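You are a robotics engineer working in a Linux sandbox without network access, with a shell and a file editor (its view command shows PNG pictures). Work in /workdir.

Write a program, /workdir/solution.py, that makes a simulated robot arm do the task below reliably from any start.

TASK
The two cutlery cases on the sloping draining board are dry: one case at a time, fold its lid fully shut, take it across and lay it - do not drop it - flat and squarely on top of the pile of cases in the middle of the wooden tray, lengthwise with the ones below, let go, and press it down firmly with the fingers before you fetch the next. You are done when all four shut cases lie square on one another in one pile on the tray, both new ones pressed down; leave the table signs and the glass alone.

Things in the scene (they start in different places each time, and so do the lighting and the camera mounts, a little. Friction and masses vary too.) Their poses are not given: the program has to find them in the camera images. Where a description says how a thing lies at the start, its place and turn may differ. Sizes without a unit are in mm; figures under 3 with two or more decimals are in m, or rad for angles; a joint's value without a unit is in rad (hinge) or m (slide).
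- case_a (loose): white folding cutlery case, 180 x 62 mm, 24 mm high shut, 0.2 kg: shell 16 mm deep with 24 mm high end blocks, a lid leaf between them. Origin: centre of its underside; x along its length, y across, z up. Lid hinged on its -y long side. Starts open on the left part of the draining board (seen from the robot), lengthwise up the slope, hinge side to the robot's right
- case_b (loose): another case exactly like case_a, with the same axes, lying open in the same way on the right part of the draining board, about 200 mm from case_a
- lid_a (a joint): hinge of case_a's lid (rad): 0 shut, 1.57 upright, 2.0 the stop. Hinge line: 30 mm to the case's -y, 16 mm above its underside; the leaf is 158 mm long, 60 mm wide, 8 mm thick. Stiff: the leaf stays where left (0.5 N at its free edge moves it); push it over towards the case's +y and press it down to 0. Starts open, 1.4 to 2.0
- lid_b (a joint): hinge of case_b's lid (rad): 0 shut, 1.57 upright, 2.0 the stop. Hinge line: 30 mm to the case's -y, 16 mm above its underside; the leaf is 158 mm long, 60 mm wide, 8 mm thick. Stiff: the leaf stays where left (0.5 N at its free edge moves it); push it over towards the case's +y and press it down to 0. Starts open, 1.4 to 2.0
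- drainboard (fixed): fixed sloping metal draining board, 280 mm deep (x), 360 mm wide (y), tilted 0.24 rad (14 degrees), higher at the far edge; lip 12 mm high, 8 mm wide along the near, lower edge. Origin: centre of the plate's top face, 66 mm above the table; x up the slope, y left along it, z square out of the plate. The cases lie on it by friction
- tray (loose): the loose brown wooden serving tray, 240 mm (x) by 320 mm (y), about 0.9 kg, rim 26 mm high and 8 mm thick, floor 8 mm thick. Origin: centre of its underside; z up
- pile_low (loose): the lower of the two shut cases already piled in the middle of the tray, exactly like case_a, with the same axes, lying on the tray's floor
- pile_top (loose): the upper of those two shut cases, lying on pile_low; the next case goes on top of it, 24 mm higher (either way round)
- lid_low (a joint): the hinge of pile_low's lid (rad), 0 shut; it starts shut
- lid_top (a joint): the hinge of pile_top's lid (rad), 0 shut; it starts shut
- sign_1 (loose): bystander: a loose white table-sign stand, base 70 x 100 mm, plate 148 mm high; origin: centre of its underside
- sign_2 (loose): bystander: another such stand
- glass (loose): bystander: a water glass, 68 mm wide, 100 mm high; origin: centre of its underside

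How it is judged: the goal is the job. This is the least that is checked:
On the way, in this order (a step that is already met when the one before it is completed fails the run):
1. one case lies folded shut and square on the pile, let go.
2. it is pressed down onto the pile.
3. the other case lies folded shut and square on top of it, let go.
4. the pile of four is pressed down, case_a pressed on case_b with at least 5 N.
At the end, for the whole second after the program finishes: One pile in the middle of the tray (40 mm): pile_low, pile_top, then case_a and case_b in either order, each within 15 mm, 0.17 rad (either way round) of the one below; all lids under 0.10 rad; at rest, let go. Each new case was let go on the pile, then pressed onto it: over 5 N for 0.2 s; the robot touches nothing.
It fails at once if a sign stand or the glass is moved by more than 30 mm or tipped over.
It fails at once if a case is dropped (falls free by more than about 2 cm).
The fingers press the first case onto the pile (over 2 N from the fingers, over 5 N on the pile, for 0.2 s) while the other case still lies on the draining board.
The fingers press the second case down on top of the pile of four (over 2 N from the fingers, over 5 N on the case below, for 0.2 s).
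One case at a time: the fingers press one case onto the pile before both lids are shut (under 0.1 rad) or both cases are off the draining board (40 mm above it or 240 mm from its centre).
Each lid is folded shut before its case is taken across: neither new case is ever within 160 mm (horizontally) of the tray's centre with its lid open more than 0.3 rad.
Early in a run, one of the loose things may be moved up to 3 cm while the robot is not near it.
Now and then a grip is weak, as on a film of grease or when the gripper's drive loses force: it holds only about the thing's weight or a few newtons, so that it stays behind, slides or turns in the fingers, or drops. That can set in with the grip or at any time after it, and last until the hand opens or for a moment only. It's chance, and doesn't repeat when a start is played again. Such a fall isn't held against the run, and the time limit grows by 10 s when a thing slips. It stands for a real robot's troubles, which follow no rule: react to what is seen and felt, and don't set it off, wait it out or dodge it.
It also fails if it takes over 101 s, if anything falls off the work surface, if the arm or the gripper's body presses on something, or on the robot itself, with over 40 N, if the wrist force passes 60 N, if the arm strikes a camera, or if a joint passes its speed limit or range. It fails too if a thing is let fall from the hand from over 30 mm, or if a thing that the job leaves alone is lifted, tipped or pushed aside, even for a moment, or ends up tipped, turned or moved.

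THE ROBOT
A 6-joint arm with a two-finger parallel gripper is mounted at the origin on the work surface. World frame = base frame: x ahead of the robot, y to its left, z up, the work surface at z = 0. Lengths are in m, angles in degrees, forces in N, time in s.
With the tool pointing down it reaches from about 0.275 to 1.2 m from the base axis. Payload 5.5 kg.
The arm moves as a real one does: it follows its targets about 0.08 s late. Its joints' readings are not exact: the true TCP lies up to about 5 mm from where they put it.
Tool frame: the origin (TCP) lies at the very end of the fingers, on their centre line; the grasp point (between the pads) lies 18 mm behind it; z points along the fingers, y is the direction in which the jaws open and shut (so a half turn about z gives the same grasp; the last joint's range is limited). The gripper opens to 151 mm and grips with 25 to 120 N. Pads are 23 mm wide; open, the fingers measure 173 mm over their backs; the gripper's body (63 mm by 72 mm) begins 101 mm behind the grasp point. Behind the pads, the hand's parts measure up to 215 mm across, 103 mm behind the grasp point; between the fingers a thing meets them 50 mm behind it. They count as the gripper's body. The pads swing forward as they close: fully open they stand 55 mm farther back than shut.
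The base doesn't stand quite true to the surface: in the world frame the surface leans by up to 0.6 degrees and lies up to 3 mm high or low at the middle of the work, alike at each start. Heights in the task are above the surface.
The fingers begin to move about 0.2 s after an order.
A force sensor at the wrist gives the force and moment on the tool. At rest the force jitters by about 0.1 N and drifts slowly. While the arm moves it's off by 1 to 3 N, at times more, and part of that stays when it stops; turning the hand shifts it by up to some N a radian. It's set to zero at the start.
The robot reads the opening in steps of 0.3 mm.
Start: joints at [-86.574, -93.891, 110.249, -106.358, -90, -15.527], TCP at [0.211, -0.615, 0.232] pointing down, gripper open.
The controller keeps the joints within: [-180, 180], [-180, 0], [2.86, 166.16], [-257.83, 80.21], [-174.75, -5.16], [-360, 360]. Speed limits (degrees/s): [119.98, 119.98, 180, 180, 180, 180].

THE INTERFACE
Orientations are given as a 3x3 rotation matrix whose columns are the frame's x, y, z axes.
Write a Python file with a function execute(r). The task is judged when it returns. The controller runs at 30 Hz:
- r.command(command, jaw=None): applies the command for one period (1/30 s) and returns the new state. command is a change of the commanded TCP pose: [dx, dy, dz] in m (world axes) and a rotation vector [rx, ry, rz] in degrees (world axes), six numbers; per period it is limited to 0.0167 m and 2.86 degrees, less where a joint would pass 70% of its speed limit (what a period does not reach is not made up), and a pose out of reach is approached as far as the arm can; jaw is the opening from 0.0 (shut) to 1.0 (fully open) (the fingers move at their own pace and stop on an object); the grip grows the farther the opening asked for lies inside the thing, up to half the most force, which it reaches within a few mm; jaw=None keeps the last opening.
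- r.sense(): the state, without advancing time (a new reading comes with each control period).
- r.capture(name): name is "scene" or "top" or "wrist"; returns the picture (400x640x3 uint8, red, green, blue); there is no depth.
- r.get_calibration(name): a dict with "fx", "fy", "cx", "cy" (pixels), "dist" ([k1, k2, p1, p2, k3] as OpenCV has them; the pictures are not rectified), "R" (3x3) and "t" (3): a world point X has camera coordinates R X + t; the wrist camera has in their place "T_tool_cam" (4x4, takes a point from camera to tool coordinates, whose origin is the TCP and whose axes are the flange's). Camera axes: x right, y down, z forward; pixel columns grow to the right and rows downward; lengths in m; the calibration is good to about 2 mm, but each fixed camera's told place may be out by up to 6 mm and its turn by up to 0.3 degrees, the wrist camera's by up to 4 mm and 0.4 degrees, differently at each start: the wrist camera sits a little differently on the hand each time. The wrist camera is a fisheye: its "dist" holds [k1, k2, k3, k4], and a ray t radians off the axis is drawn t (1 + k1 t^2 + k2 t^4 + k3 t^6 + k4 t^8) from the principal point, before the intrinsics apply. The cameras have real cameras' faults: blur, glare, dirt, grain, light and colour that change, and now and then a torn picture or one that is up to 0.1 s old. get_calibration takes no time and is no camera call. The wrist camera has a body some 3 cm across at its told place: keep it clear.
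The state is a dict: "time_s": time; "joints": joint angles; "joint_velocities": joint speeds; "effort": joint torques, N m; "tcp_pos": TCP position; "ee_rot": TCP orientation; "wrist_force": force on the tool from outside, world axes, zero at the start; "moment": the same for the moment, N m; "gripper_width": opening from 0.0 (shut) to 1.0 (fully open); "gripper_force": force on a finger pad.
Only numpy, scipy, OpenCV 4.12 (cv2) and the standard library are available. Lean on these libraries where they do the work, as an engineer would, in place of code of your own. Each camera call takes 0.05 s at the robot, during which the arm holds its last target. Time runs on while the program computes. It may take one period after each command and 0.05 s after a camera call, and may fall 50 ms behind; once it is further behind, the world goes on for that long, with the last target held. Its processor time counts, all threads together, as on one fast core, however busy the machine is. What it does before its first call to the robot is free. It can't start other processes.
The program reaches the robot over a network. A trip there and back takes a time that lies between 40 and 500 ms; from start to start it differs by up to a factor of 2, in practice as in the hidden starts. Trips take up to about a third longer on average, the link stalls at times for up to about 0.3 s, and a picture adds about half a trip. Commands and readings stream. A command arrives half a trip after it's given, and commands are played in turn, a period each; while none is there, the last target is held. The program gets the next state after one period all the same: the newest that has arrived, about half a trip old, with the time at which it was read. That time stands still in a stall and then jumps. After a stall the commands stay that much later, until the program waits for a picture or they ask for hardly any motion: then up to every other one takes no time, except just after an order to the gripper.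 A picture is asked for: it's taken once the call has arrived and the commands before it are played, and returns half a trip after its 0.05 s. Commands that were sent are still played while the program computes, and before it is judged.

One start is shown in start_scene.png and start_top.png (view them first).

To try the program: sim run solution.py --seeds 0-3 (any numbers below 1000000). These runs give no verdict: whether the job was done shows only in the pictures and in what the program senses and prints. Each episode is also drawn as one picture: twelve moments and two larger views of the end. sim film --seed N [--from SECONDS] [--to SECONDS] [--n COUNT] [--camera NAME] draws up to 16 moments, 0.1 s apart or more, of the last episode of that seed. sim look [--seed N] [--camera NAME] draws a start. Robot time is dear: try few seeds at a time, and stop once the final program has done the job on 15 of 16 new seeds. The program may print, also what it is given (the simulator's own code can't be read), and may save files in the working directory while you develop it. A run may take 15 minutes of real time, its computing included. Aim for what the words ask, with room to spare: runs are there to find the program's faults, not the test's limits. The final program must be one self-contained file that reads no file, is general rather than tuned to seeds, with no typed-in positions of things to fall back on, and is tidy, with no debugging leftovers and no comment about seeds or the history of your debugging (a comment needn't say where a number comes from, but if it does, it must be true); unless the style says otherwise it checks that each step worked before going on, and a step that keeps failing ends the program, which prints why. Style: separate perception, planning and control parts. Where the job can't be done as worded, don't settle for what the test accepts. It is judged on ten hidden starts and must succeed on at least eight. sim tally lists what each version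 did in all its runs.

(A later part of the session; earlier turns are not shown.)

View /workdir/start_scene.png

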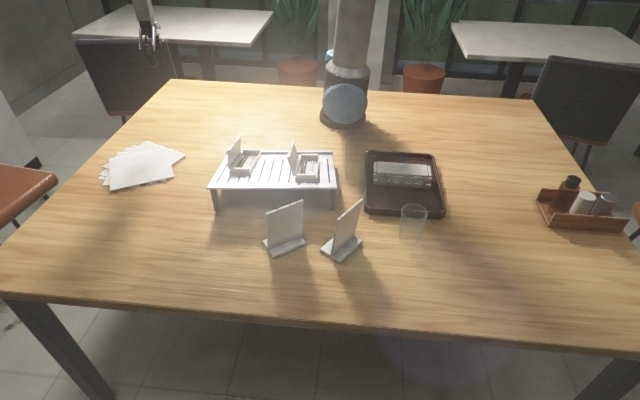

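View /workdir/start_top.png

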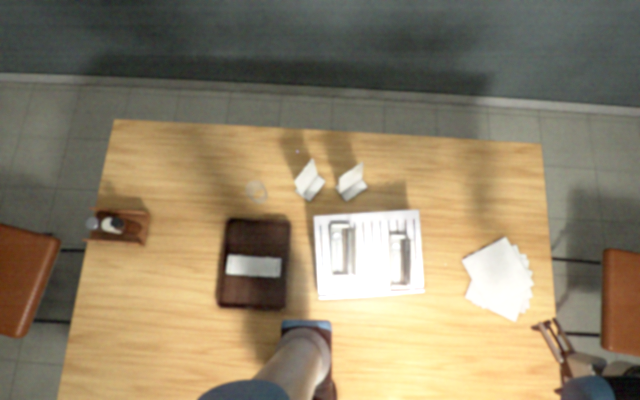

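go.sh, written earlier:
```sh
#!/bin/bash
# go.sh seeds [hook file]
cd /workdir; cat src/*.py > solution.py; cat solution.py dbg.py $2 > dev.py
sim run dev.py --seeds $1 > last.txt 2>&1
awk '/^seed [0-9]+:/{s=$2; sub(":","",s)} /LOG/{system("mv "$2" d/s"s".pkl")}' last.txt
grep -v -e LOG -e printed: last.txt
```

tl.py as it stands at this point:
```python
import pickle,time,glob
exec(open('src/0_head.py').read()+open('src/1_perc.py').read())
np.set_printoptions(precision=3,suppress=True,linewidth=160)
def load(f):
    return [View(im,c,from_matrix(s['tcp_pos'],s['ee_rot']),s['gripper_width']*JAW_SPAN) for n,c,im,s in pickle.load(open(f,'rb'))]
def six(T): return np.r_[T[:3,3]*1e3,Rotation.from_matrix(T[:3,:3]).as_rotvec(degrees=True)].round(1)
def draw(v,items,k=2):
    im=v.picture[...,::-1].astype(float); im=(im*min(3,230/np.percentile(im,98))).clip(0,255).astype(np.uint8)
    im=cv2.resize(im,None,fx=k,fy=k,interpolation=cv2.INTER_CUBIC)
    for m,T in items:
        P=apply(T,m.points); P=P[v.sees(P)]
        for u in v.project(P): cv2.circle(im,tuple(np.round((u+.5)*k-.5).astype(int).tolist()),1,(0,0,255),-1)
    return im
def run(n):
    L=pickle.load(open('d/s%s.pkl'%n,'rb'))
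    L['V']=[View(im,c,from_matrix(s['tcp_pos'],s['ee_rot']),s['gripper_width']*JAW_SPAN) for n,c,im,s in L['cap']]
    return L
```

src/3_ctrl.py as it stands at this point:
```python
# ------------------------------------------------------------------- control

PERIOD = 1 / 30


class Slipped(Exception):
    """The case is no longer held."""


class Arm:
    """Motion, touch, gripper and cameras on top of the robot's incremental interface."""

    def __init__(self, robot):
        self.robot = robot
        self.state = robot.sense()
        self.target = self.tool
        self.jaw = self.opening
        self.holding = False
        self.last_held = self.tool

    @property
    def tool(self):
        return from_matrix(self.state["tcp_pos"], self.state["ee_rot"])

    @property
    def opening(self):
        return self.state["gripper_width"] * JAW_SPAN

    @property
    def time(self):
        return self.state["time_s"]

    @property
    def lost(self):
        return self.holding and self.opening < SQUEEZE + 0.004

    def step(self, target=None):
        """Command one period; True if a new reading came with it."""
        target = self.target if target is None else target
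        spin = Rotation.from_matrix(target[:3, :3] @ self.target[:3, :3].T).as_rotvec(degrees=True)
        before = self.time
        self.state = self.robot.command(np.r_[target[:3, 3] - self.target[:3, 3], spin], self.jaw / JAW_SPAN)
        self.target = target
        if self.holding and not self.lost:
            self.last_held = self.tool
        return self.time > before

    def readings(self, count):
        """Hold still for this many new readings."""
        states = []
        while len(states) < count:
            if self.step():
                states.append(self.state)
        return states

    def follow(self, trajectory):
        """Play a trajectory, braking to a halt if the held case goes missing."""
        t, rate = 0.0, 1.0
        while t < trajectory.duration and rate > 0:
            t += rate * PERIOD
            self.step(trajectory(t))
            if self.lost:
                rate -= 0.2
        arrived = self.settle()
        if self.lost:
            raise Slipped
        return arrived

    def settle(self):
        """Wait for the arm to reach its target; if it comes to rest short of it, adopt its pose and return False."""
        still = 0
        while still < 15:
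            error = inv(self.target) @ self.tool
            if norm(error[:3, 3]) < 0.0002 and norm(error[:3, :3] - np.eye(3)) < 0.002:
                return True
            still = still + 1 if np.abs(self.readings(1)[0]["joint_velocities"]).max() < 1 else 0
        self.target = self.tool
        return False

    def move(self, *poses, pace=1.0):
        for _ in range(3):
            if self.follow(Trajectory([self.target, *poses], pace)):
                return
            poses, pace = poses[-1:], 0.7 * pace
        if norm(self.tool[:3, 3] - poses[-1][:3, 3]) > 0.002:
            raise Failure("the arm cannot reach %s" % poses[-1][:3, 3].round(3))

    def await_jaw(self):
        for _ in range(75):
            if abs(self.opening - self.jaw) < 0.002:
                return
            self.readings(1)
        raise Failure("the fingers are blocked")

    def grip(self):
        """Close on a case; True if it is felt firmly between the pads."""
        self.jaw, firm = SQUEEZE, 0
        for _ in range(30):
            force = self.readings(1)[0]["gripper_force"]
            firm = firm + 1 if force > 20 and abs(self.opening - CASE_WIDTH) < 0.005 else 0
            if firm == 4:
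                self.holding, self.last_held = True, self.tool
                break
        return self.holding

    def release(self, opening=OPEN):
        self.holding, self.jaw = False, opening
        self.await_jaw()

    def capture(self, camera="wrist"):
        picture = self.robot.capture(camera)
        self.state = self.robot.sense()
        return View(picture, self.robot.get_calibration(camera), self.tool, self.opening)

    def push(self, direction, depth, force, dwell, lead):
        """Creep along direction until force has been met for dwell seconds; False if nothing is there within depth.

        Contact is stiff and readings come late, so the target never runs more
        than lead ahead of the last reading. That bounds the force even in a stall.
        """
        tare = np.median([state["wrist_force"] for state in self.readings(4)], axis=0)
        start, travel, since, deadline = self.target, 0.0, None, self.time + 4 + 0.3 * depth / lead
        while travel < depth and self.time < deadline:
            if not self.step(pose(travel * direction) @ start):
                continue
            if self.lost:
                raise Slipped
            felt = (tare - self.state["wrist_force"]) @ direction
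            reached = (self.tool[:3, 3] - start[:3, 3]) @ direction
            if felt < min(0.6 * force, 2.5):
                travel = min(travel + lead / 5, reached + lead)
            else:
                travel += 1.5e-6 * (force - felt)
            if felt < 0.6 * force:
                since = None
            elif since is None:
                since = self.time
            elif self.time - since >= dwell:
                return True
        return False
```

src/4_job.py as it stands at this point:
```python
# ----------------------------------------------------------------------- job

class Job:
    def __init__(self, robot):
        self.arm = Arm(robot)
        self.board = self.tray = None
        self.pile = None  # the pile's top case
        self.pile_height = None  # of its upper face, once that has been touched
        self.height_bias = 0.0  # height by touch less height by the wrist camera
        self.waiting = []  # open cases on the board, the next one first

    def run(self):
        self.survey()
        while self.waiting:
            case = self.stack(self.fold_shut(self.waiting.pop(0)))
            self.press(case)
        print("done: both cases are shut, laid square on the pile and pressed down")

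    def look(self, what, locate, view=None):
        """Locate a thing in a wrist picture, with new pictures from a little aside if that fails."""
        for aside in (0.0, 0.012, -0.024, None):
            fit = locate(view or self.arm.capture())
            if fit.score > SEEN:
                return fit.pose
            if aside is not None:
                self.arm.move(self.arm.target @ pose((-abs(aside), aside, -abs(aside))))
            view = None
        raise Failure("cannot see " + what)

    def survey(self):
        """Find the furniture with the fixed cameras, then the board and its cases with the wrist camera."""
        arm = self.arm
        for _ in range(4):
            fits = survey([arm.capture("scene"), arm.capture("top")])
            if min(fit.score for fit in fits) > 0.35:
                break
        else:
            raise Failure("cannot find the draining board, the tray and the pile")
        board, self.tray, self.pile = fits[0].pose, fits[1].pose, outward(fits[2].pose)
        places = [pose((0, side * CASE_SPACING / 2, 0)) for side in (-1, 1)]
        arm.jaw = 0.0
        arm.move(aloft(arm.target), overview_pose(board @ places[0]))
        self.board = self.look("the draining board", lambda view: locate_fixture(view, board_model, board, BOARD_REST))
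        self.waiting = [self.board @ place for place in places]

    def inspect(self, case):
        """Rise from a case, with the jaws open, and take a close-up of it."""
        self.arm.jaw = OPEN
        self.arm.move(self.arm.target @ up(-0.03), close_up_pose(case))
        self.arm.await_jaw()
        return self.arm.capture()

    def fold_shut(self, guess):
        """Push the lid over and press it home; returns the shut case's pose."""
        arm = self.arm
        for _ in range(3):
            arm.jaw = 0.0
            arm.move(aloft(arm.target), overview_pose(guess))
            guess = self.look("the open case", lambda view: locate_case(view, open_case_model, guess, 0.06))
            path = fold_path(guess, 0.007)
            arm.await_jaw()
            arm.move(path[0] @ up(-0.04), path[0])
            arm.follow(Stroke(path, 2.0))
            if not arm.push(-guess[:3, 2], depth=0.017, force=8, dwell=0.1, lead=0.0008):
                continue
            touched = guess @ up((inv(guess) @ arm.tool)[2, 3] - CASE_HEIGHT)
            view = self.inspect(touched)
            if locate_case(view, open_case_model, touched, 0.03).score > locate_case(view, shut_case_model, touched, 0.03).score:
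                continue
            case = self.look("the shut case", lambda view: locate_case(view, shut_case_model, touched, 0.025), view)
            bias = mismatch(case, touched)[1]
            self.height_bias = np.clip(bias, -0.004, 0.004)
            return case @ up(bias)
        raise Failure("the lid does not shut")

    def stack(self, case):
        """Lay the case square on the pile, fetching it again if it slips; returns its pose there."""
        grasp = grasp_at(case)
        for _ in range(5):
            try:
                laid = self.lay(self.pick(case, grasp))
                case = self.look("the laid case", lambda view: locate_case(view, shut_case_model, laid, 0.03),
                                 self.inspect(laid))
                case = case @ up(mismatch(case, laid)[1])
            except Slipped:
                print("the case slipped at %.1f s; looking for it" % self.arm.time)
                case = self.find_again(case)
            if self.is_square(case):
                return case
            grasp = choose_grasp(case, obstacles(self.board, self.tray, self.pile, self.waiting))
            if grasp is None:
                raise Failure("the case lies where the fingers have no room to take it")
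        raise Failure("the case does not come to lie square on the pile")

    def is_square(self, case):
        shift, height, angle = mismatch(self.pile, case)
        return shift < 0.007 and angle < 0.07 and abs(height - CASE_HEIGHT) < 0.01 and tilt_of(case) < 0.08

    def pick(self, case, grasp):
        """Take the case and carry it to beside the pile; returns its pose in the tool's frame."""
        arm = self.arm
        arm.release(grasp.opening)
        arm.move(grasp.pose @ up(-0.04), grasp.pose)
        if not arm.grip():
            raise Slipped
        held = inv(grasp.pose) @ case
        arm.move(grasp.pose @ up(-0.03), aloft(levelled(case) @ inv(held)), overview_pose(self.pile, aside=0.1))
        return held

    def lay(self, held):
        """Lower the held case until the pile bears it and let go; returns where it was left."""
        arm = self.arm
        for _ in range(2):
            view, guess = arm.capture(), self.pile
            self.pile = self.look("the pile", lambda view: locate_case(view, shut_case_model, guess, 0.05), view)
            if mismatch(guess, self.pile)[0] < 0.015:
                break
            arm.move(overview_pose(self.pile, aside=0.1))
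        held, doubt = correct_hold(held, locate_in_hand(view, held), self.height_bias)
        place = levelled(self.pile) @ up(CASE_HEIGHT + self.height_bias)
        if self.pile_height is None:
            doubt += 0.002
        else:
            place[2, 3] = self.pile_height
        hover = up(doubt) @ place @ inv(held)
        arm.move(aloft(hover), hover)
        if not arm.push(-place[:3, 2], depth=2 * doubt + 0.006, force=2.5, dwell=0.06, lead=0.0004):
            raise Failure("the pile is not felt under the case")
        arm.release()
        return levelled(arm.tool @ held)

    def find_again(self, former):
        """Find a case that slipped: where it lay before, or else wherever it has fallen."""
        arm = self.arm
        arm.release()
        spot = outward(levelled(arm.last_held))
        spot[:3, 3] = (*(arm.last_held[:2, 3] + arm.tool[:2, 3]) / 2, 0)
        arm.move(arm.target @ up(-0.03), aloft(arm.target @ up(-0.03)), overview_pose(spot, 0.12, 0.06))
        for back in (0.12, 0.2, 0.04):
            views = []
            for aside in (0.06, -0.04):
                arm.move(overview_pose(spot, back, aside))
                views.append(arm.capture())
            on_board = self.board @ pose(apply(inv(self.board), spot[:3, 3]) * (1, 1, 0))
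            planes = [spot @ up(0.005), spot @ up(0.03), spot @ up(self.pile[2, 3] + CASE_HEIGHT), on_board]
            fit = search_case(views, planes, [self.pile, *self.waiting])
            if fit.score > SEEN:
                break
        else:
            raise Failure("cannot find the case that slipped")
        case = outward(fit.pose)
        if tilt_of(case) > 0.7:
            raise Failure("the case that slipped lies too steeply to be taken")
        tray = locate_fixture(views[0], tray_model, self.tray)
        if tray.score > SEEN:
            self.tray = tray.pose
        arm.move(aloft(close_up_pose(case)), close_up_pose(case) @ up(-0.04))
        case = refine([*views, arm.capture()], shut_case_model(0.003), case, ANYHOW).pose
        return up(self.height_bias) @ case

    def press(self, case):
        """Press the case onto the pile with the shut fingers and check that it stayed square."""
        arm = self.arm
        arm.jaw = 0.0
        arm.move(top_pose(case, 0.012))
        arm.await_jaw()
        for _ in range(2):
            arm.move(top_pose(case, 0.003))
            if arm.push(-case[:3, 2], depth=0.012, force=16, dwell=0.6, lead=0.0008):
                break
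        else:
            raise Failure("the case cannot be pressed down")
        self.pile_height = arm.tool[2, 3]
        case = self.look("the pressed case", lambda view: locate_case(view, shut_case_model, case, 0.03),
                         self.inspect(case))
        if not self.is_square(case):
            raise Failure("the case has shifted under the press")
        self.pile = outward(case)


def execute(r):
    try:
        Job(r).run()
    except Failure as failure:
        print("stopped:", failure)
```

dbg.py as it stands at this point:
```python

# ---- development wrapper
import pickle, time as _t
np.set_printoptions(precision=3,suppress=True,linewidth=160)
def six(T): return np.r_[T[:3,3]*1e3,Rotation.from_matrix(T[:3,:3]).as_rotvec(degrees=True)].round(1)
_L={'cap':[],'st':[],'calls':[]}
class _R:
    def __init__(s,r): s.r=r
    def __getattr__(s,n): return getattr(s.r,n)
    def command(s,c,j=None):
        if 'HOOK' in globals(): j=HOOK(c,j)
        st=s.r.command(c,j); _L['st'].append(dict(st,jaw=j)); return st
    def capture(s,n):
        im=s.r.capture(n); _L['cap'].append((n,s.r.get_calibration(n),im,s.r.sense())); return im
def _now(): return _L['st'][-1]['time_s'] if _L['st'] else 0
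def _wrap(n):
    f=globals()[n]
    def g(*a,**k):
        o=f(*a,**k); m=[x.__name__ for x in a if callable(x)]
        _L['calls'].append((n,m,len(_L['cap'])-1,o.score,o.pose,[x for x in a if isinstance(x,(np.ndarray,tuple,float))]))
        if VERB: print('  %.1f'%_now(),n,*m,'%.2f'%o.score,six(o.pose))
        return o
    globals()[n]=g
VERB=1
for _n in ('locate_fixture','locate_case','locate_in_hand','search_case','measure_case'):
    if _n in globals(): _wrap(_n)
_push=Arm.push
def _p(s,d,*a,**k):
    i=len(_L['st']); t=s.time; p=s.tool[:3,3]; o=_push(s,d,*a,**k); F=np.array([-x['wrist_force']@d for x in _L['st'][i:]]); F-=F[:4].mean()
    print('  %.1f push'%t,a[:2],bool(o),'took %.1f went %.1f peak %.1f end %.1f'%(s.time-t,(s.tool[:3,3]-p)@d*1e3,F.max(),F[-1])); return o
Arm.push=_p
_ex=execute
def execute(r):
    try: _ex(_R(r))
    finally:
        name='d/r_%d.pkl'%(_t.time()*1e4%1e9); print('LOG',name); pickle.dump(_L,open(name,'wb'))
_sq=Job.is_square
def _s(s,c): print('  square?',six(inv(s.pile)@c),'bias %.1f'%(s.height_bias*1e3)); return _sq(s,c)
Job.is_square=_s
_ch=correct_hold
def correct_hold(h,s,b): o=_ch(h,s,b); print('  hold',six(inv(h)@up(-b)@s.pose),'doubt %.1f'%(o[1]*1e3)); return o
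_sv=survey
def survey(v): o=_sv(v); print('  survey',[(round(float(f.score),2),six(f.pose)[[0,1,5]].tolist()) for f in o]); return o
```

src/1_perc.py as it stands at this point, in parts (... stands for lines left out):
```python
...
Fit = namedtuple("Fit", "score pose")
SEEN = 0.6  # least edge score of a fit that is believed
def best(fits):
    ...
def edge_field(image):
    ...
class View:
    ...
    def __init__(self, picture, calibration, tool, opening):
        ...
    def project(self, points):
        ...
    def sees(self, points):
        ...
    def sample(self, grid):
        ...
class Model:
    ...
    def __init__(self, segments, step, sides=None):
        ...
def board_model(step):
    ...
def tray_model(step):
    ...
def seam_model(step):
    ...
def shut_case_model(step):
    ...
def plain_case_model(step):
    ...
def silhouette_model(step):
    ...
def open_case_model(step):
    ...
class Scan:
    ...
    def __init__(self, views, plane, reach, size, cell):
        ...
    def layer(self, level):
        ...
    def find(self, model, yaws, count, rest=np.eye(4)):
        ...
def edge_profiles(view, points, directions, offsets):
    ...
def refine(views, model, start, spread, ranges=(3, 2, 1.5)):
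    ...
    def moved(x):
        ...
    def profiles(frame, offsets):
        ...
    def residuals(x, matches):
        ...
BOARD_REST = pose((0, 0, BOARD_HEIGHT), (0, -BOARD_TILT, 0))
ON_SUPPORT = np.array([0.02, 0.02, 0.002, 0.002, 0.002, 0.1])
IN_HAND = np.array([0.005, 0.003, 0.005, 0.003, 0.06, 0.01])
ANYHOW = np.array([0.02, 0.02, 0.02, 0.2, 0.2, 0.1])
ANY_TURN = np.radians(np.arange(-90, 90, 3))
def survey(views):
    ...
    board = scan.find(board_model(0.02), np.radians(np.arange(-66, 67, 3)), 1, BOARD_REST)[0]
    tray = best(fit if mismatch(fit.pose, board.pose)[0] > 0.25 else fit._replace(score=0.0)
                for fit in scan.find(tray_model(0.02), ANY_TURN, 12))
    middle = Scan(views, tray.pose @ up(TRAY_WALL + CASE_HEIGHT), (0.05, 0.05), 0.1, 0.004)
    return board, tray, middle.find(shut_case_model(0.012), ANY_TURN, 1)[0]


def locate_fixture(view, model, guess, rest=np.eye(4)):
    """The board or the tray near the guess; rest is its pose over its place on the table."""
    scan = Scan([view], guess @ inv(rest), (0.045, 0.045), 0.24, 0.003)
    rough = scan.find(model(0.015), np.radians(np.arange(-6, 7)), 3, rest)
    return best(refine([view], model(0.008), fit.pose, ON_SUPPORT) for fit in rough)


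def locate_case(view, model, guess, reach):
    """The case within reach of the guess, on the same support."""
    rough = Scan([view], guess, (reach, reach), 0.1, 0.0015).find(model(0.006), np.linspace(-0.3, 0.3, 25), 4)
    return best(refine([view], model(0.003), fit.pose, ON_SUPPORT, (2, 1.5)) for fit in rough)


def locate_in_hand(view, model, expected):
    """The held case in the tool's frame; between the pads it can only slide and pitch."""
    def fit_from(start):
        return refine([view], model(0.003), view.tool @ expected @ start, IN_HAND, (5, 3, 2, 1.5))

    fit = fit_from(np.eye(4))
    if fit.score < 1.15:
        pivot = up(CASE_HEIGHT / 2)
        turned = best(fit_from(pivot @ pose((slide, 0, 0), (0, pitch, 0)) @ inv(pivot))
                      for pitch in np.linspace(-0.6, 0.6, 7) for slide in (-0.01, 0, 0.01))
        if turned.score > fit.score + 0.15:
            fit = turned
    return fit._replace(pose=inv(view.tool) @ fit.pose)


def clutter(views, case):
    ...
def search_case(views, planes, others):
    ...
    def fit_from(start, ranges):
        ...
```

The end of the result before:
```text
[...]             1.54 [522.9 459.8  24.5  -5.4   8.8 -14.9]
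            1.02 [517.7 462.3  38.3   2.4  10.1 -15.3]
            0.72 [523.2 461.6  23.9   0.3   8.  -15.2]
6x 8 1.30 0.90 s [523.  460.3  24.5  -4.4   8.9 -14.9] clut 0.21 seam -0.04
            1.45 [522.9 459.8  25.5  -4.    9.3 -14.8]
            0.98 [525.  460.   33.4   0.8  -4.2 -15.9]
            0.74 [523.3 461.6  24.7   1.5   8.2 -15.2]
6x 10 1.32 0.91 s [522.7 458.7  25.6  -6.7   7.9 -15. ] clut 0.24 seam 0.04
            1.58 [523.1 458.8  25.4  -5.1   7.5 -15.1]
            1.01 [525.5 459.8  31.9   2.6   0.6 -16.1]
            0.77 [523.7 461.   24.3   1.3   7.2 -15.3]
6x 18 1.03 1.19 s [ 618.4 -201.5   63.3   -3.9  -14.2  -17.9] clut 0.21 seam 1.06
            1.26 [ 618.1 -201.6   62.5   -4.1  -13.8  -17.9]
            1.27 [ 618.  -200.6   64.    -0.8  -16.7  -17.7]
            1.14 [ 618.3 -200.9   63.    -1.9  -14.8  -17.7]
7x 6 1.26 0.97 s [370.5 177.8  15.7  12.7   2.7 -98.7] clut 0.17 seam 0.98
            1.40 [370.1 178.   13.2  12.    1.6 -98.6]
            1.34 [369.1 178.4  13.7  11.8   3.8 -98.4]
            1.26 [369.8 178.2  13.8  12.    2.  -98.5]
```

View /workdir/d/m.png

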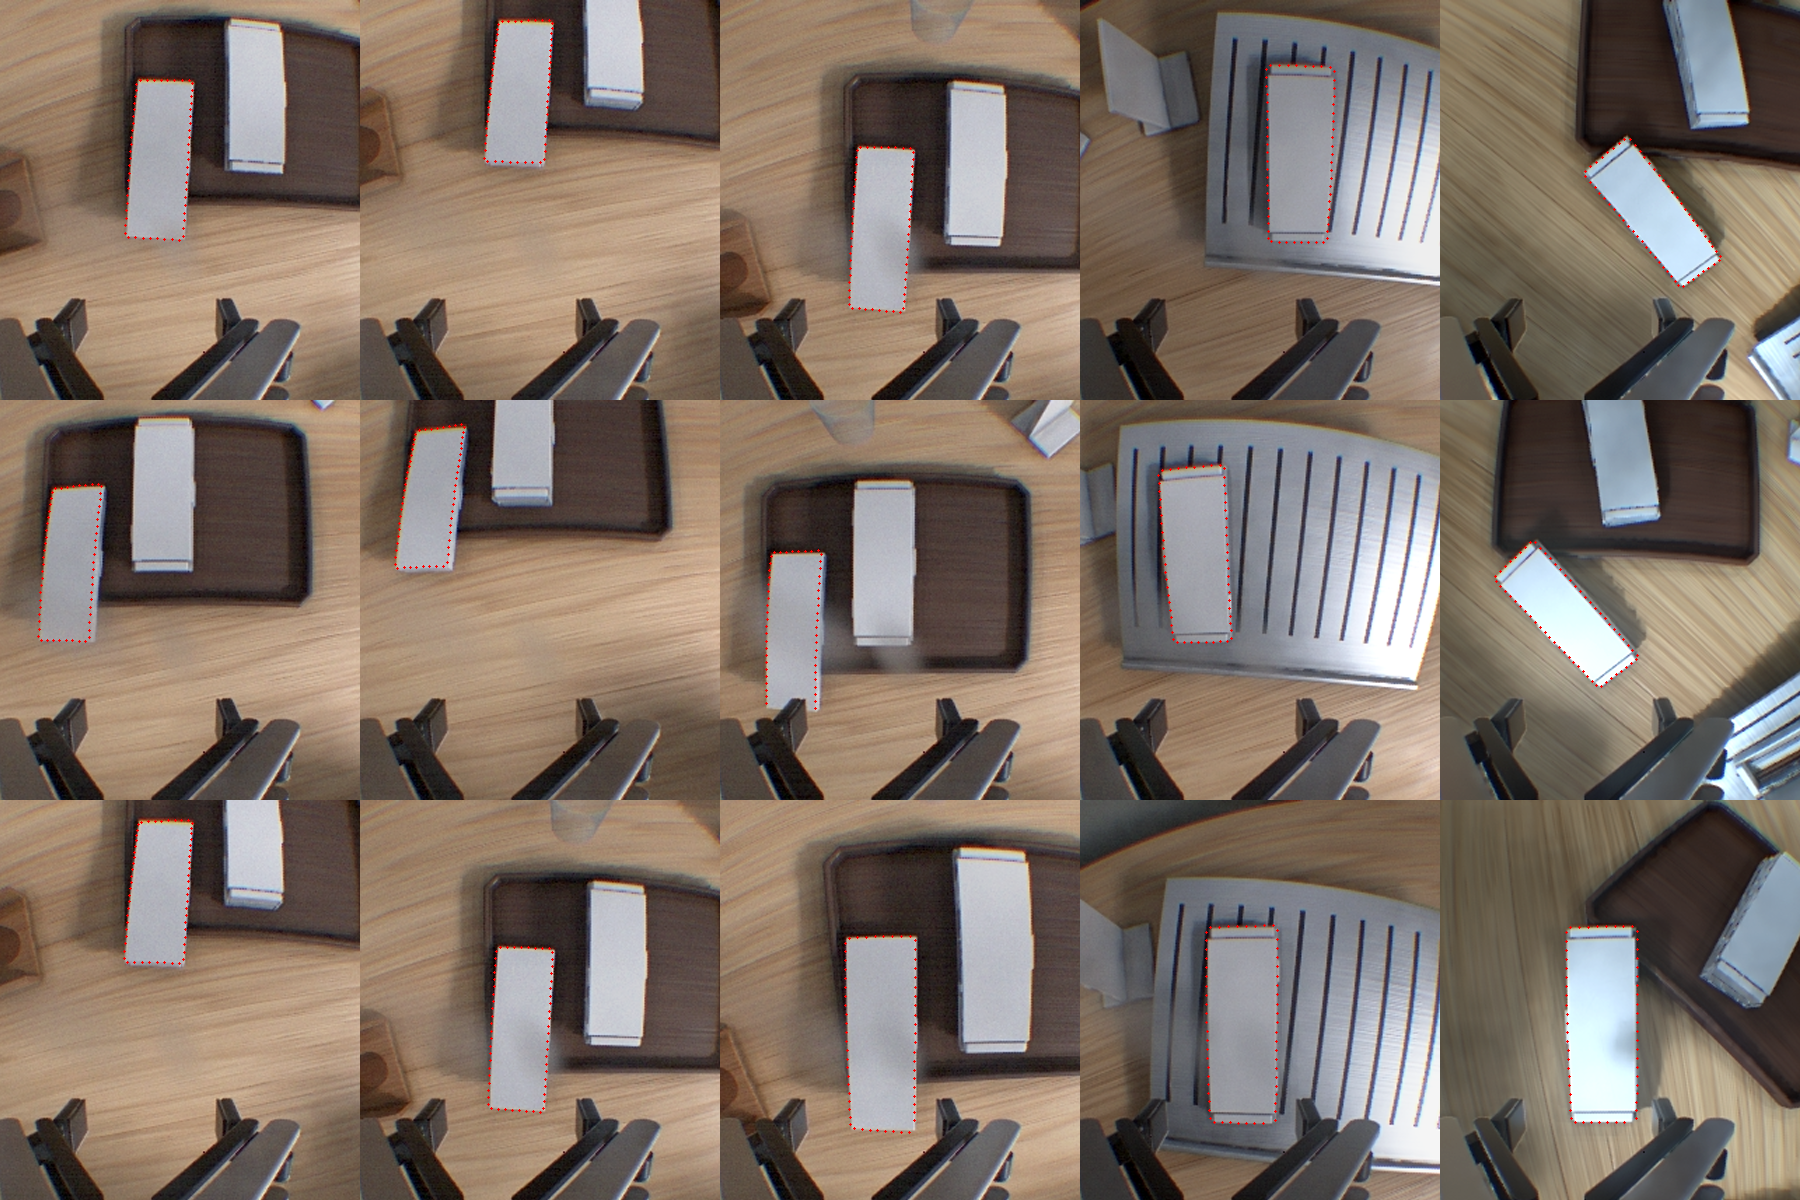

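```bash
cd /workdir; python3 - <<'E'
s=open('src/1_perc.py').read()
s+='''def measure_case(views, guess):
    """The pose of a case lying anyhow, and the model of the face it shows to the last view."""
    case = refine(views, silhouette_model(0.003), guess, ANYHOW).pose
    seams = refine(views[-1:], seam_model(0.003), case, ON_SUPPORT / 10, (1.5,))
    return case, shut_case_model if seams.score > 0.4 else plain_case_model


'''
open('src/1_perc.py','w').write(s)

s=open('src/3_ctrl.py').read()
a=s.index("    def move("); b=s.index("    def await_jaw")
s=s[:a]+'''    def move(self, *poses, pace=1.0):
        """Move through the poses; if that ends against something, back off until the hand is free."""
        for _ in range(3):
            arrived = self.follow(Trajectory([self.target, *poses], pace))
            if self.back_off() or arrived:
                return
            poses, pace = poses[-1:], 0.7 * pace
        if norm(self.tool[:3, 3] - poses[-1][:3, 3]) > 0.002:
            raise Failure("the arm cannot reach %s" % poses[-1][:3, 3].round(3))

    def back_off(self):
        """Rise while something bears the hand up; True if anything did."""
        for count in range(6):
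            if self.state["wrist_force"][2] < 5 or self.readings(3)[-1]["wrist_force"][2] < 5:
                return count > 0
            self.follow(Trajectory([self.target, self.tool @ up(-0.002)], 1.0))
        raise Failure("the hand is caught on something")

'''+s[b:]
s=s.replace("while still < 15:","while still < 12:")
open('src/3_ctrl.py','w').write(s)

s=open('src/4_job.py').read()
s=s.replace('''        self.height_bias = 0.0 ''','''        self.pile_face = shut_case_model
        self.face = shut_case_model  # of the case in work
        self.doubt = 0.0  # about the height of the case in work
        self.height_bias = 0.0 ''')
a=s.index("            view = self.inspect(touched)"); b=s.index("    def is_square")
s=s[:a]+'''            view = self.inspect(touched)
            still_open, shut = (locate_case(view, model, touched, 0.025) for model in (open_case_model, shut_case_model))
            if still_open.score > max(shut.score, SEEN):
                continue
            case = shut.pose if shut.score > SEEN else self.find("the shut case", shut_case_model, touched, 0.025)
            bias = mismatch(case, touched)[1]
            self.height_bias, self.face, self.doubt = np.clip(bias, -0.004, 0.004), shut_case_model, 0.003
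            return case @ up(bias)
        raise Failure("the lid does not shut")

    def stack(self, case):
        """Lay the case square on the pile, fetching it again if it slips; returns its pose there."""
        grasp = grasp_at(case)
        for _ in range(5):
            try:
                case = self.lay(self.pick(case, grasp))
            except Slipped:
                print("the case slipped at %.1f s" % self.arm.time)
                self.arm.release()
            case = self.relocate(case)
            if self.is_square(case):
                return case
            grasp = choose_grasp(case, obstacles(self.board, self.tray, self.pile, self.waiting))
            if grasp is None:
                raise Failure("the case lies where the fingers have no room to take it")
        raise Failure("the case does not come to lie square on the pile")

'''+s[b:]
s=s.replace('''    def survey(self):''','''    def find(self, what, model, guess, reach, view=None):
        return self.look(what, lambda picture: locate_case(picture, model, guess, reach), view)

    def survey(self):''')
s=s.replace('''self.look("the open case", lambda view: locate_case(view, open_case_model, guess, 0.06))''','''self.find("the open case", open_case_model, guess, 0.06)''')
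a=s.index("    def lay("); b=s.index("def execute")
s=s[:a]+'''    def sight_pile(self):
        """Update the pile's pose from beside it; returns the view, which also shows the held case."""
        for attempt in range(2):
            if attempt:
                self.arm.move(overview_pose(self.pile, aside=0.1))
            view = self.arm.capture()
            pile = self.find("the pile", self.pile_face, self.pile, 0.05, view)
            shift, _, angle = mismatch(self.pile, pile)
            if self.pile_height is None or shift > 0.006 or angle > 0.04:
                self.pile = pile  # else the close-up after the last press is the better measurement
            if shift < 0.015:
                break
        return view

    def lay(self, held):
        """Lower the held case until the pile bears it and let go; returns where it was left."""
        arm = self.arm
        held, doubt = correct_hold(held, locate_in_hand(self.sight_pile(), self.face, held), self.height_bias)
        self.doubt = gap = max(self.doubt, doubt)
        place = levelled(self.pile) @ up(CASE_HEIGHT + self.height_bias)
        if self.pile_height is None:
            gap += 0.002
        else:
            place[2, 3] = self.pile_height
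        hover = up(gap) @ place @ inv(held)
        arm.move(aloft(hover), hover)
        if not arm.push(-place[:3, 2], depth=2 * gap + 0.006, force=2.5, dwell=0.06, lead=0.0004):
            raise Failure("the pile is not felt under the case")
        arm.release()
        return levelled(arm.tool @ held)

    def relocate(self, former):
        """Find the case after it has left the hand: at its former pose if that is near, or wherever it fell."""
        if mismatch(former, self.arm.tool)[0] < 0.08 and mismatch(former, self.arm.last_held)[1] < 0.04:
            view = self.inspect(former)
            for _ in range(2):
                fit = locate_case(view, self.face, former, 0.03)
                shift, height, angle = mismatch(fit.pose, former)
                if fit.score > 0.8 and shift < 0.015 and angle < 0.15 and abs(height) < 0.01:
                    return fit.pose @ up(height)
                view = self.arm.capture()
        return self.search()

    def search(self):
        """Find a fallen case, from two sides, round where it was last held."""
        arm = self.arm
        spot = levelled(arm.last_held)
        spot[:3, 3] = (*(arm.last_held[:2, 3] + arm.tool[:2, 3]) / 2, 0)
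        on_board = self.board @ pose(apply(inv(self.board), spot[:3, 3]) * (1, 1, 0))
        planes = [spot @ up(0.005), spot @ up(0.03), spot @ up(self.pile[2, 3] + CASE_HEIGHT), on_board]
        for back in (0.1, 0.19, 0.02):
            views = []
            for aside in (0.06, -0.04):
                arm.move(aloft(arm.target), overview_pose(spot, back, aside))
                views.append(arm.capture())
            fit = search_case(views, planes, [self.pile, *self.waiting])
            if fit.score > SEEN:
                break
        else:
            raise Failure("cannot find the case that slipped")
        case = outward(fit.pose)
        if tilt_of(case) > 0.7:
            raise Failure("the case that slipped lies too steeply to be taken")
        tray = locate_fixture(views[0], tray_model, self.tray)
        if tray.score > SEEN:
            self.tray = tray.pose
        arm.move(aloft(close_up_pose(case)), close_up_pose(case) @ up(-0.04))
        case, self.face = measure_case([*views, arm.capture()], case)
        if self.face is plain_case_model:
            print("the case has landed upside down and will be piled that way up")
        self.doubt = 0.007
        return up(self.height_bias) @ case

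    def press(self, case):
        """Press the case onto the pile with the shut fingers and check that it stayed square."""
        arm = self.arm
        arm.jaw = 0.0
        arm.move(top_pose(case, 0.015))
        arm.await_jaw()
        for _ in range(2):
            arm.move(top_pose(case, self.doubt))
            if arm.push(-case[:3, 2], depth=self.doubt + 0.012, force=16, dwell=0.6, lead=0.0008):
                break
        else:
            raise Failure("the case cannot be pressed down")
        self.pile_height = arm.tool[2, 3]
        case = up(self.pile_height - CASE_HEIGHT - case[2, 3]) @ levelled(case)
        case = self.find("the pressed case", self.face, case, 0.03, self.inspect(case))
        if not self.is_square(case, slack=1.4):
            raise Failure("the case has shifted under the press")
        self.pile, self.pile_face = outward(case), self.face


'''+s[b:]
s=s.replace("def is_square(self, case):","def is_square(self, case, slack=1.0):").replace("return shift < 0.007 and angle < 0.07 and abs(height - CASE_HEIGHT) < 0.01 and tilt_of(case) < 0.08","return max(shift / 0.007, angle / 0.07, abs(height - CASE_HEIGHT) / 0.01, tilt_of(case) / 0.08) < slack")
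open('src/4_job.py','w').write(s)
s=open('dbg.py').read().replace(",'measure_case'","").replace("def _s(s,c):","def _s(s,c,**k):").replace("_sq(s,c)","_sq(s,c,**k)");open('dbg.py','w').write(s)
E
cat > t6.py <<'E'
from tl import *
for n in '0 1 2 3 4 5 7x'.split():
    L=run(n); V=L['V']
    for f,m,k,s,T,a in L['calls']:
        if f=='locate_in_hand' and V[k].tool[2,3]>.15:
            o=locate_in_hand(V[k],shut_case_model,a[0]); print(n,'hand %.2f'%o.score,six(inv(a[0])@o.pose))
        if f=='locate_case' and m==['shut_case_model'] and n in '45':
            o=locate_case(V[k],shut_case_model,a[0],a[1]); print(n,k,'%.2f %.2f'%(s,o.score),six(inv(T)@o.pose))
L=run(4);V=L['V'];c=L['calls']
cv2.imwrite('d/m.png',np.vstack([draw(V[2],[(board_model(.01),c[0][4])],2)[:560],draw(V[-1],[(shut_case_model(.01),c[-1][4])],2)[:560]]))
E
python3 t6.py
```

View /workdir/d/m.png

```text
0 hand 1.37 [ 0.5 -0.9  0.8  0.   0.6  0.1]
0 hand 1.36 [ 0.2 -1.   2.5  0.   0.7  0.1]
1 hand 1.43 [ 0.3  3.   0.1 -0.  -0.1  0. ]
1 hand 1.40 [ 0.4  2.9  1.  -0.  -0.5  0. ]
2 hand 1.38 [-0.4 -0.9  0.8  0.   1.5  0. ]
2 hand 1.37 [-0.3 -1.1  1.9  0.   1.2 -0. ]
3 hand 1.32 [ 0.3 -0.1  2.1  0.  -0.1 -0. ]
3 hand 1.31 [ 0.2 -0.1  3.   0.   0.2 -0.5]
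4 4 1.08 1.12 [ 0.  0.  0.  0. -0. -0.]
4 4 1.08 1.12 [ 0.  0.  0.  0. -0. -0.]
4 5 0.94 1.01 [-0.  -0.1 -0.   0.  -0.   0.1]
4 hand 1.35 [ 0.1  0.1 -2.1  0.   1.1  0. ]
4 6 1.22 1.25 [-0.  0. -0. -0.  0. -0.]
4 7 1.28 1.18 [ 1.  -0.   1.3  0.   0.  -0. ]
4 9 1.17 1.20 [ 0.   0.   0.1  0.   0.  -0. ]
4 9 1.17 1.20 [ 0.   0.   0.1  0.   0.  -0. ]
4 10 1.11 1.19 [-0.  -0.   0.1 -0.  -0.   0. ]
4 hand 1.32 [ 0.1  0.  -1.   0.   1.1  0.2]
4 11 1.12 1.15 [-0.  0. -0.  0. -0. -0.]
4 12 1.14 1.17 [ 0.  0.  0. -0.  0.  0.]
5 4 1.16 1.22 [ 0. -0.  0.  0. -0.  0.]
5 4 1.16 1.22 [ 0. -0.  0.  0. -0.  0.]
5 5 0.88 0.95 [-0.  -0.1  0.   0.  -0.  -0.1]
5 hand 1.36 [-0.3 -1.3 -0.6  0.   1.7 -0. ]
5 6 1.31 1.33 [ 0. -0.  0. -0.  0. -0.]
5 7 1.29 1.33 [ 0.4  0.   0.2 -0.   0.   0.1]
5 9 1.20 1.24 [ 0.  0.  0. -0. -0.  0.]
5 9 1.20 1.24 [ 0.  0.  0. -0. -0.  0.]
5 10 0.98 1.08 [ 0.  -0.6 -0.4  0.   0.  -0.7]
5 hand 1.31 [-0.4 -1.3  0.7  0.   1.5 -0.1]
5 11 1.22 1.25 [ 0.  0.  0. -0.  0.  0.]
5 12 1.22 1.28 [ 0.4  0.  -0.  -0.  -0.   0. ]
7x hand 1.19 [ 0.2  0.9 -1.3  0.   2.7  0.3]
7x hand 1.30 [-0.   0.5  3.   0.   1.7 -0. ]
```

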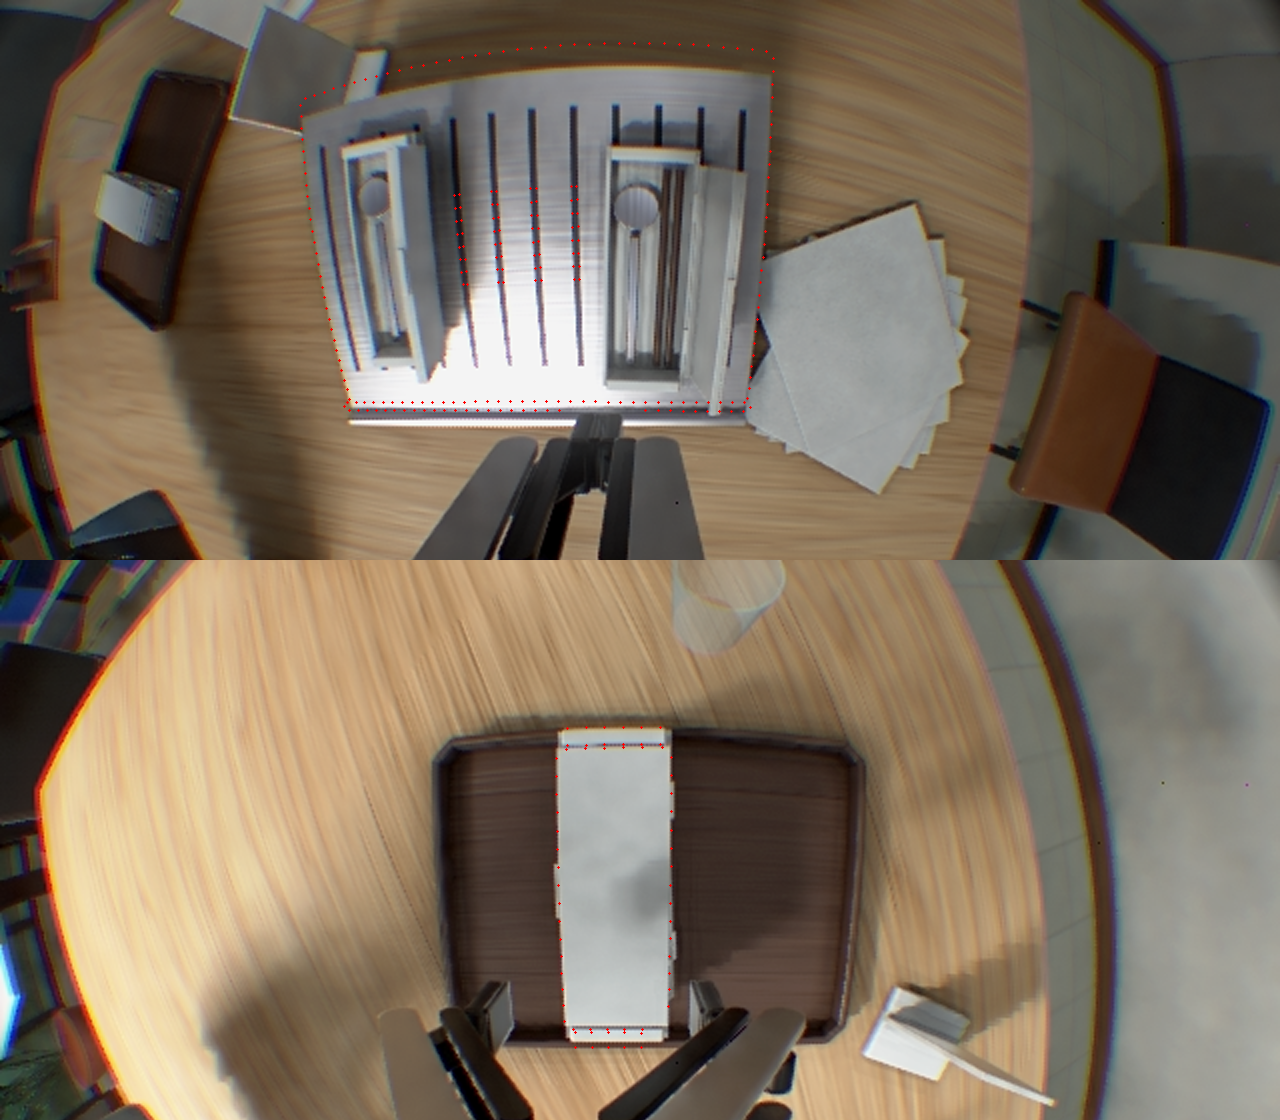

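```bash
cd /workdir; python3 - <<'E'
s=open('src/1_perc.py').read()
a=s.index("def locate_fixture"); b=s.index("def locate_in_hand")
s=s[:a]+'''def polish(view, model, rough, ranges):
    """The best refinement of the rough fits, each also tried a little higher and lower."""
    starts = [fit.pose for fit in rough] + [fit.pose @ up(z) for fit in rough[:2] for z in (-0.005, 0.005)]
    return best(refine([view], model, start, ON_SUPPORT, ranges) for start in starts)


def locate_fixture(view, model, guess, rest=np.eye(4)):
    """The board or the tray near the guess; rest is its pose over its place on the table."""
    scan = Scan([view], guess @ inv(rest), (0.045, 0.045), 0.24, 0.003)
    rough = scan.find(model(0.015), np.radians(np.arange(-6, 7)), 5, rest)
    return polish(view, model(0.008), rough, (7, 4, 2, 1.5))


def locate_case(view, model, guess, reach):
    """The case within reach of the guess, on the same support."""
    rough = Scan([view], guess, (reach, reach), 0.1, 0.0015).find(model(0.006), np.linspace(-0.3, 0.3, 25), 4)
    return polish(view, model(0.003), rough, (3, 2, 1.5))


'''+s[b:]
s=s.replace("each also tried a little","the first two also tried a little")
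open('src/1_perc.py','w').write(s)
E
cat > t6.py <<'E'
from tl import *
for n in '2 3 4 5 7x'.split():
    L=run(n); V=L['V']
    for f,m,k,s,T,a in L['calls']:
        t=time.time()
        if f=='locate_case': o=locate_case(V[k],globals()[m[0]],a[0],a[1])
        elif f=='locate_fixture': o=locate_fixture(V[k],globals()[m[0]],*a)
        else: continue
        if np.abs(six(inv(T)@o.pose)).max()>.8: print(n,k,m,'%.2f %.2f'%(s,o.score),six(inv(T)@o.pose),round(time.time()-t,2))
E
python3 t6.py
cat > brief.sh <<'E'
#!/bin/bash
awk '/^seed [0-9]+:/{printf "\n%s\n",$0} /peaks/{sub(/.*limit\):/,"");print} /survey/{print} /locate_|search_/{for(i=1;i<=NF;i++) if($i~/^-?[01]\.[0-9][0-9]$/){printf " %s",$i;break}} /push/{printf " [%s %s %smm %sN]",$1,$4,$8,$10} /square|hold/{gsub(/ +/," ");printf "\n   %s",$0} /slipped|stopped|done:|upside|Error|Trace|File/{printf "\n%s",$0} END{print ""}' /workdir/last.txt; grep drawn /workdir/last.txt | head -1
E
chmod +x brief.sh; ./go.sh 8,9,11,14,22 >/dev/null; ./brief.sh
```

```text
2 4 ['open_case_model'] 0.31 0.33 [-0.3  0.1 -1.4  0.   0.  -0.1] 0.18
2 5 ['shut_case_model'] 0.98 1.08 [ 0.3 -0.6 -2.2 -0.   0.   0.1] 0.14
2 8 ['open_case_model'] 1.05 1.07 [-0.2 -0.2 -2.3 -0.   0.  -0. ] 0.2
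2 9 ['open_case_model'] 0.41 0.43 [-0.6  0.3 -1.9  0.  -0.  -0.1] 0.18
3 2 ['board_model'] 1.28 1.31 [-0.1  0.2 -1.1  0.6  0.   0.2] 0.27
3 4 ['open_case_model'] 0.37 0.39 [-0.8 43.2 -2.8 -0.  -0.  -2.7] 0.17
3 4 ['shut_case_model'] 1.13 1.22 [-0.1  0.   1.7 -0.  -0.  -0.1] 0.17
3 4 ['shut_case_model'] 1.13 1.22 [-0.1  0.   1.7 -0.  -0.  -0.1] 0.19
3 9 ['open_case_model'] 1.19 1.21 [-0.1  0.  -1.  -0.   0.   0.1] 0.19
3 10 ['open_case_model'] 0.52 0.54 [-0.2 -0.  -1.   0.   0.  -0.1] 0.16
3 10 ['shut_case_model'] 1.06 1.18 [-0.1  0.2  2.1 -0.  -0.  -0.5] 0.15
3 10 ['shut_case_model'] 1.06 1.18 [-0.1  0.2  2.1 -0.  -0.  -0.5] 0.14
3 12 ['shut_case_model'] 1.20 1.31 [-0.2  0.1  1.7  0.  -0.   0.4] 0.17
3 13 ['shut_case_model'] 1.20 1.31 [-0.2 -0.   1.7 -0.   0.   0.1] 0.16
4 2 ['board_model'] 0.83 1.32 [-16.9   0.1  -0.8   0.1   0.   -0.1] 0.31
4 4 ['open_case_model'] 0.45 0.47 [13.   0.2 -4.1 -0.   0.   0.7] 0.19
4 5 ['shut_case_model'] 0.94 1.04 [-0.1 -0.5 -1.   0.  -0.   0.1] 0.16
4 6 ['shut_case_model'] 1.22 1.28 [-0.   0.2 -1.4  0.   0.  -0. ] 0.16
4 9 ['open_case_model'] 0.44 0.47 [  0.6 -26.3  -4.7  -0.    0.   -0.5] 0.17
4 10 ['shut_case_model'] 1.11 1.22 [-0.1 -0.6 -2.1 -0.  -0.   0. ] 0.13
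4 11 ['shut_case_model'] 1.12 1.18 [ 0.8  0.4 -4.5  0.  -0.  -0.2] 0.13
4 12 ['shut_case_model'] 1.14 1.23 [ 0.8  0.4 -4.2  0.  -0.  -0.1] 0.13
5 2 ['board_model'] 1.12 1.33 [ 0.7  0.9 -3.4  0.8  0.   0.8] 0.25
5 4 ['open_case_model'] 0.53 0.55 [ 0.  -0.2 -3.7  0.  -0.   0.3] 0.17
5 4 ['shut_case_model'] 1.16 1.26 [ 0.1  0.2 -2.   0.  -0.  -0. ] 0.13
5 4 ['shut_case_model'] 1.16 1.26 [ 0.1  0.2 -2.   0.  -0.  -0. ] 0.12
5 6 ['shut_case_model'] 1.31 1.35 [ 0.   0.  -1.1  0.   0.   0. ] 0.12
5 9 ['open_case_model'] 0.54 0.57 [ 0.7 -0.1 -4.1 -0.   0.  -0. ] 0.17
5 11 ['shut_case_model'] 1.22 1.28 [ 0.2  0.1 -2.1  0.   0.   0. ] 0.12
7x 2 ['board_model'] 1.27 1.29 [ 0.   0.1 -1.1 -0.1  0.1 -0. ] 0.25
7x 3 ['open_case_model'] 1.02 1.03 [ 0.5  0.6  5.3 -0.  -0.   0. ] 0.19
7x 4 ['open_case_model'] 0.36 0.38 [-0.1 -0.3 -1.  -0.   0.  -0.5] 0.17
7x 6 ['tray_model'] 1.24 1.26 [-1.4  1.1 -0.  -0.  -0.   0. ] 0.13
7x 8 ['shut_case_model'] 1.17 1.25 [ 0.   0.2  1.2  0.  -0.   0.2] 0.13
7x 9 ['shut_case_model'] 1.28 1.36 [-0.   0.1 -2.1  0.  -0.   0.1] 0.13
7x 10 ['shut_case_model'] 1.22 1.32 [ 0.5  0.1 -2.5  0.  -0.   0. ] 0.12

seed 8: ran (58.6 s, 1.6 s of it while the program computed)
 {'wrist_N': 24.88, 'joint_speed': 0.46}
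      survey [(0.6, [510.0, -288.0, -3.0]), (0.81, [522.0, 264.0, 72.0]), (0.69, [519.4, 269.0, 72.0])]
 1.17 1.16 [7.3 True 8.5mm 15.9N] 0.48 1.11 1.21 1.10 1.30
    hold [-0.8 1.3 -1.9 0. 0.9 -0.1] doubt 4.9 [19.7 True 4.2mm 6.3N] 1.30
    square? [ 0.1 -0.1 26.1 0. -0. -0.2] bias -0.4 [25.9 True 8.3mm 15.4N] 1.34
    square? [-0.2 -0.3 24.8 0. -0. -0.2] bias -0.4 1.11 [36.8 True 9.2mm 21.4N] 0.44 1.07 1.29 1.26
    hold [ 0. 1.2 -0.8 0. 0.9 -0.2] doubt 3.8 [48.1 True 3.0mm 4.6N] 1.29
    square? [-0.1 -0.2 22.4 -0. 0. -0.4] bias -2.8 [53.8 True 4.3mm 13.4N] 1.28
    square? [-0.2 -0.2 23.7 0. 0. -0.5] bias -2.8
    done: both cases are shut, laid square on the pile and pressed down
 done: both cases are shut, laid square on the pile and pressed down
seed 9: ran (57.33 s, 1.58 s of it while the program computed)
 {'wrist_N': 23.26, 'joint_speed': 0.39}
      survey [(0.67, [612.0, -312.0, -9.0]), (0.79, [534.0, 306.0, -72.0]), (0.54, [520.2, 322.5, -60.0])]
 1.25 1.10 [7.1 True 7.9mm 18.7N] 0.62 1.19 1.15 1.47
    hold [-0. -1.7 0.5 0. 0.7 0. ] doubt 3.0 [19.0 True 3.1mm 1.9N] 1.35
    square? [ 0.4 0.4 25.1 0. -0. 0.1] bias -0.7 [24.8 True 3.7mm 14.2N] 1.31
    square? [ 0.4 0.4 26.4 0. -0. 0. ] bias -0.7 1.21 [35.3 True 8.9mm 21.4N] 0.46 1.19 1.26 1.46
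    hold [-0.1 -1.6 1.9 0. 0.6 -0.1] doubt 3.0 [47.6 True 2.1mm 2.1N] 1.29
    square? [ 0.5 0.2 22.5 0. 0. 0.1] bias -0.4 [52.8 True 3.6mm 13.5N] 1.28
    square? [ 0.4 0.2 24.5 0. -0. -0. ] bias -0.4
    done: both cases are shut, laid square on the pile and pressed down
 done: both cases are shut, laid square on the pile and pressed down
seed 11: ran (64.83 s, 1.52 s of it while the program computed)
 {'wrist_N': 22.53, 'joint_speed': 0.57}
      survey [(0.69, [552.0, -300.0, -29.9]), (0.9, [372.0, 402.0, -12.0]), (0.73, [386.8, 394.8, -12.0])]
 1.28 1.15 [8.2 True 6.8mm 13.1N] 0.44 1.12 1.27 1.42
    hold [-0.1 -1.7 -0.7 0. 1.1 0.1] doubt 3.7 [21.1 True 6.5mm 3.5N] 1.32
    square? [ 0.3 -0.2 24.6 0. -0. -0. ] bias 1.6 [30.2 True 4.1mm 13.4N] 1.33
    square? [ 0.5 0.1 24.3 0. -0. 0.1] bias 1.6 1.15 [41.5 True 5.3mm 16.3N] 0.44 1.17 1.31 1.37
    hold [-0.5 -1.8 -1.1 0. 1.3 0.1] doubt 4.1 [53.8 True 0.8mm 4.0N] 1.25
    square? [ 0.4 -0.1 27. 0. -0. 0.1] bias 2.9 [58.8 True 7.2mm 13.6N] 1.24
    square? [ 0.6 0.1 24. 0. -0. 0.1] bias 2.9
    done: both cases are shut, laid square on the pile and pressed down
 done: both cases are shut, laid square on the pile and pressed down
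seed 14: ran (64.09 s, 1.72 s of it while the program computed)
 {'wrist_N': 22.1, 'joint_speed': 0.4}
      survey [(0.66, [624.0, -282.0, -11.9]), (0.93, [432.0, 156.0, -78.0]), (0.76, [418.6, 161.3, -84.0])]
 1.33 1.15 [7.6 True 8.4mm 13.9N] 0.57 1.14 1.07 1.09 1.48
    hold [ 0.1 -0.5 0.8 0. 1.2 -0.1] doubt 3.0 [21.6 True 2.7mm 2.1N] 1.26
    square? [ 0.5 0.3 25.1 0. -0. 0.1] bias -1.0 [27.8 True 3.9mm 13.3N] 1.25
    square? [ 0.3 -0.1 26.6 0. -0. 0. ] bias -1.0 1.11 [39.3 True 7.4mm 18.5N] 0.46 1.15 1.12 1.48
    hold [ 0.1 -0.6 -2.4 0. 1.1 0. ] doubt 5.4 [51.8 True 1.7mm 1.7N] 1.30
    square? [ 0.6 0.4 25.1 0. -0. -0. ] bias -2.5 [57.4 True 9.0mm 13.9N] 1.27
    square? [ 0.5 0.1 24.1 0. -0. -0.1] bias -2.5
    done: both cases are shut, laid square on the pile and pressed down
 done: both cases are shut, laid square on the pile and pressed down
seed 22: ran (60.12 s, 1.43 s of it while the program computed)
 {'wrist_N': 22.09, 'joint_speed': 0.56}
      survey [(0.72, [450.0, -228.0, 11.9]), (0.94, [588.0, 390.0, 12.0]), (0.57, [582.7, 376.6, 21.0])]
 1.28 1.02 [7.8 True 5.6mm 16.8N] 0.41 1.24 1.27 1.32
    hold [-0.8 -1. -3.4 0. 0.4 0.2] doubt 8.0 [19.0 True 8.5mm 4.5N] 1.27
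    square? [-0.1 0.4 26.4 0. -0. 0. ] bias 1.1 [27.6 True 9.1mm 12.3N] 1.29
    square? [ 0. 0.5 25.2 0. -0. 0. ] bias 1.1 0.99 [38.9 True 7.1mm 14.9N] 0.55 1.17 1.29 1.33
    hold [ 0.1 -1.2 2. 0. -0.8 0.2] doubt 3.0 [50.3 True 2.3mm 3.9N] 1.25
    square? [-0.3 0.6 24.5 -0. -0. 0.2] bias 1.6 [55.6 True 3.4mm 11.9N] 1.29
    square? [-0.3 0.6 24.1 0. -0. 0.2] bias 1.6
    done: both cases are shut, laid square on the pile and pressed down
 done: both cases are shut, laid square on the pile and pressed down
seed 8 drawn, picture: /workdir/pics/film_27_8.png
```

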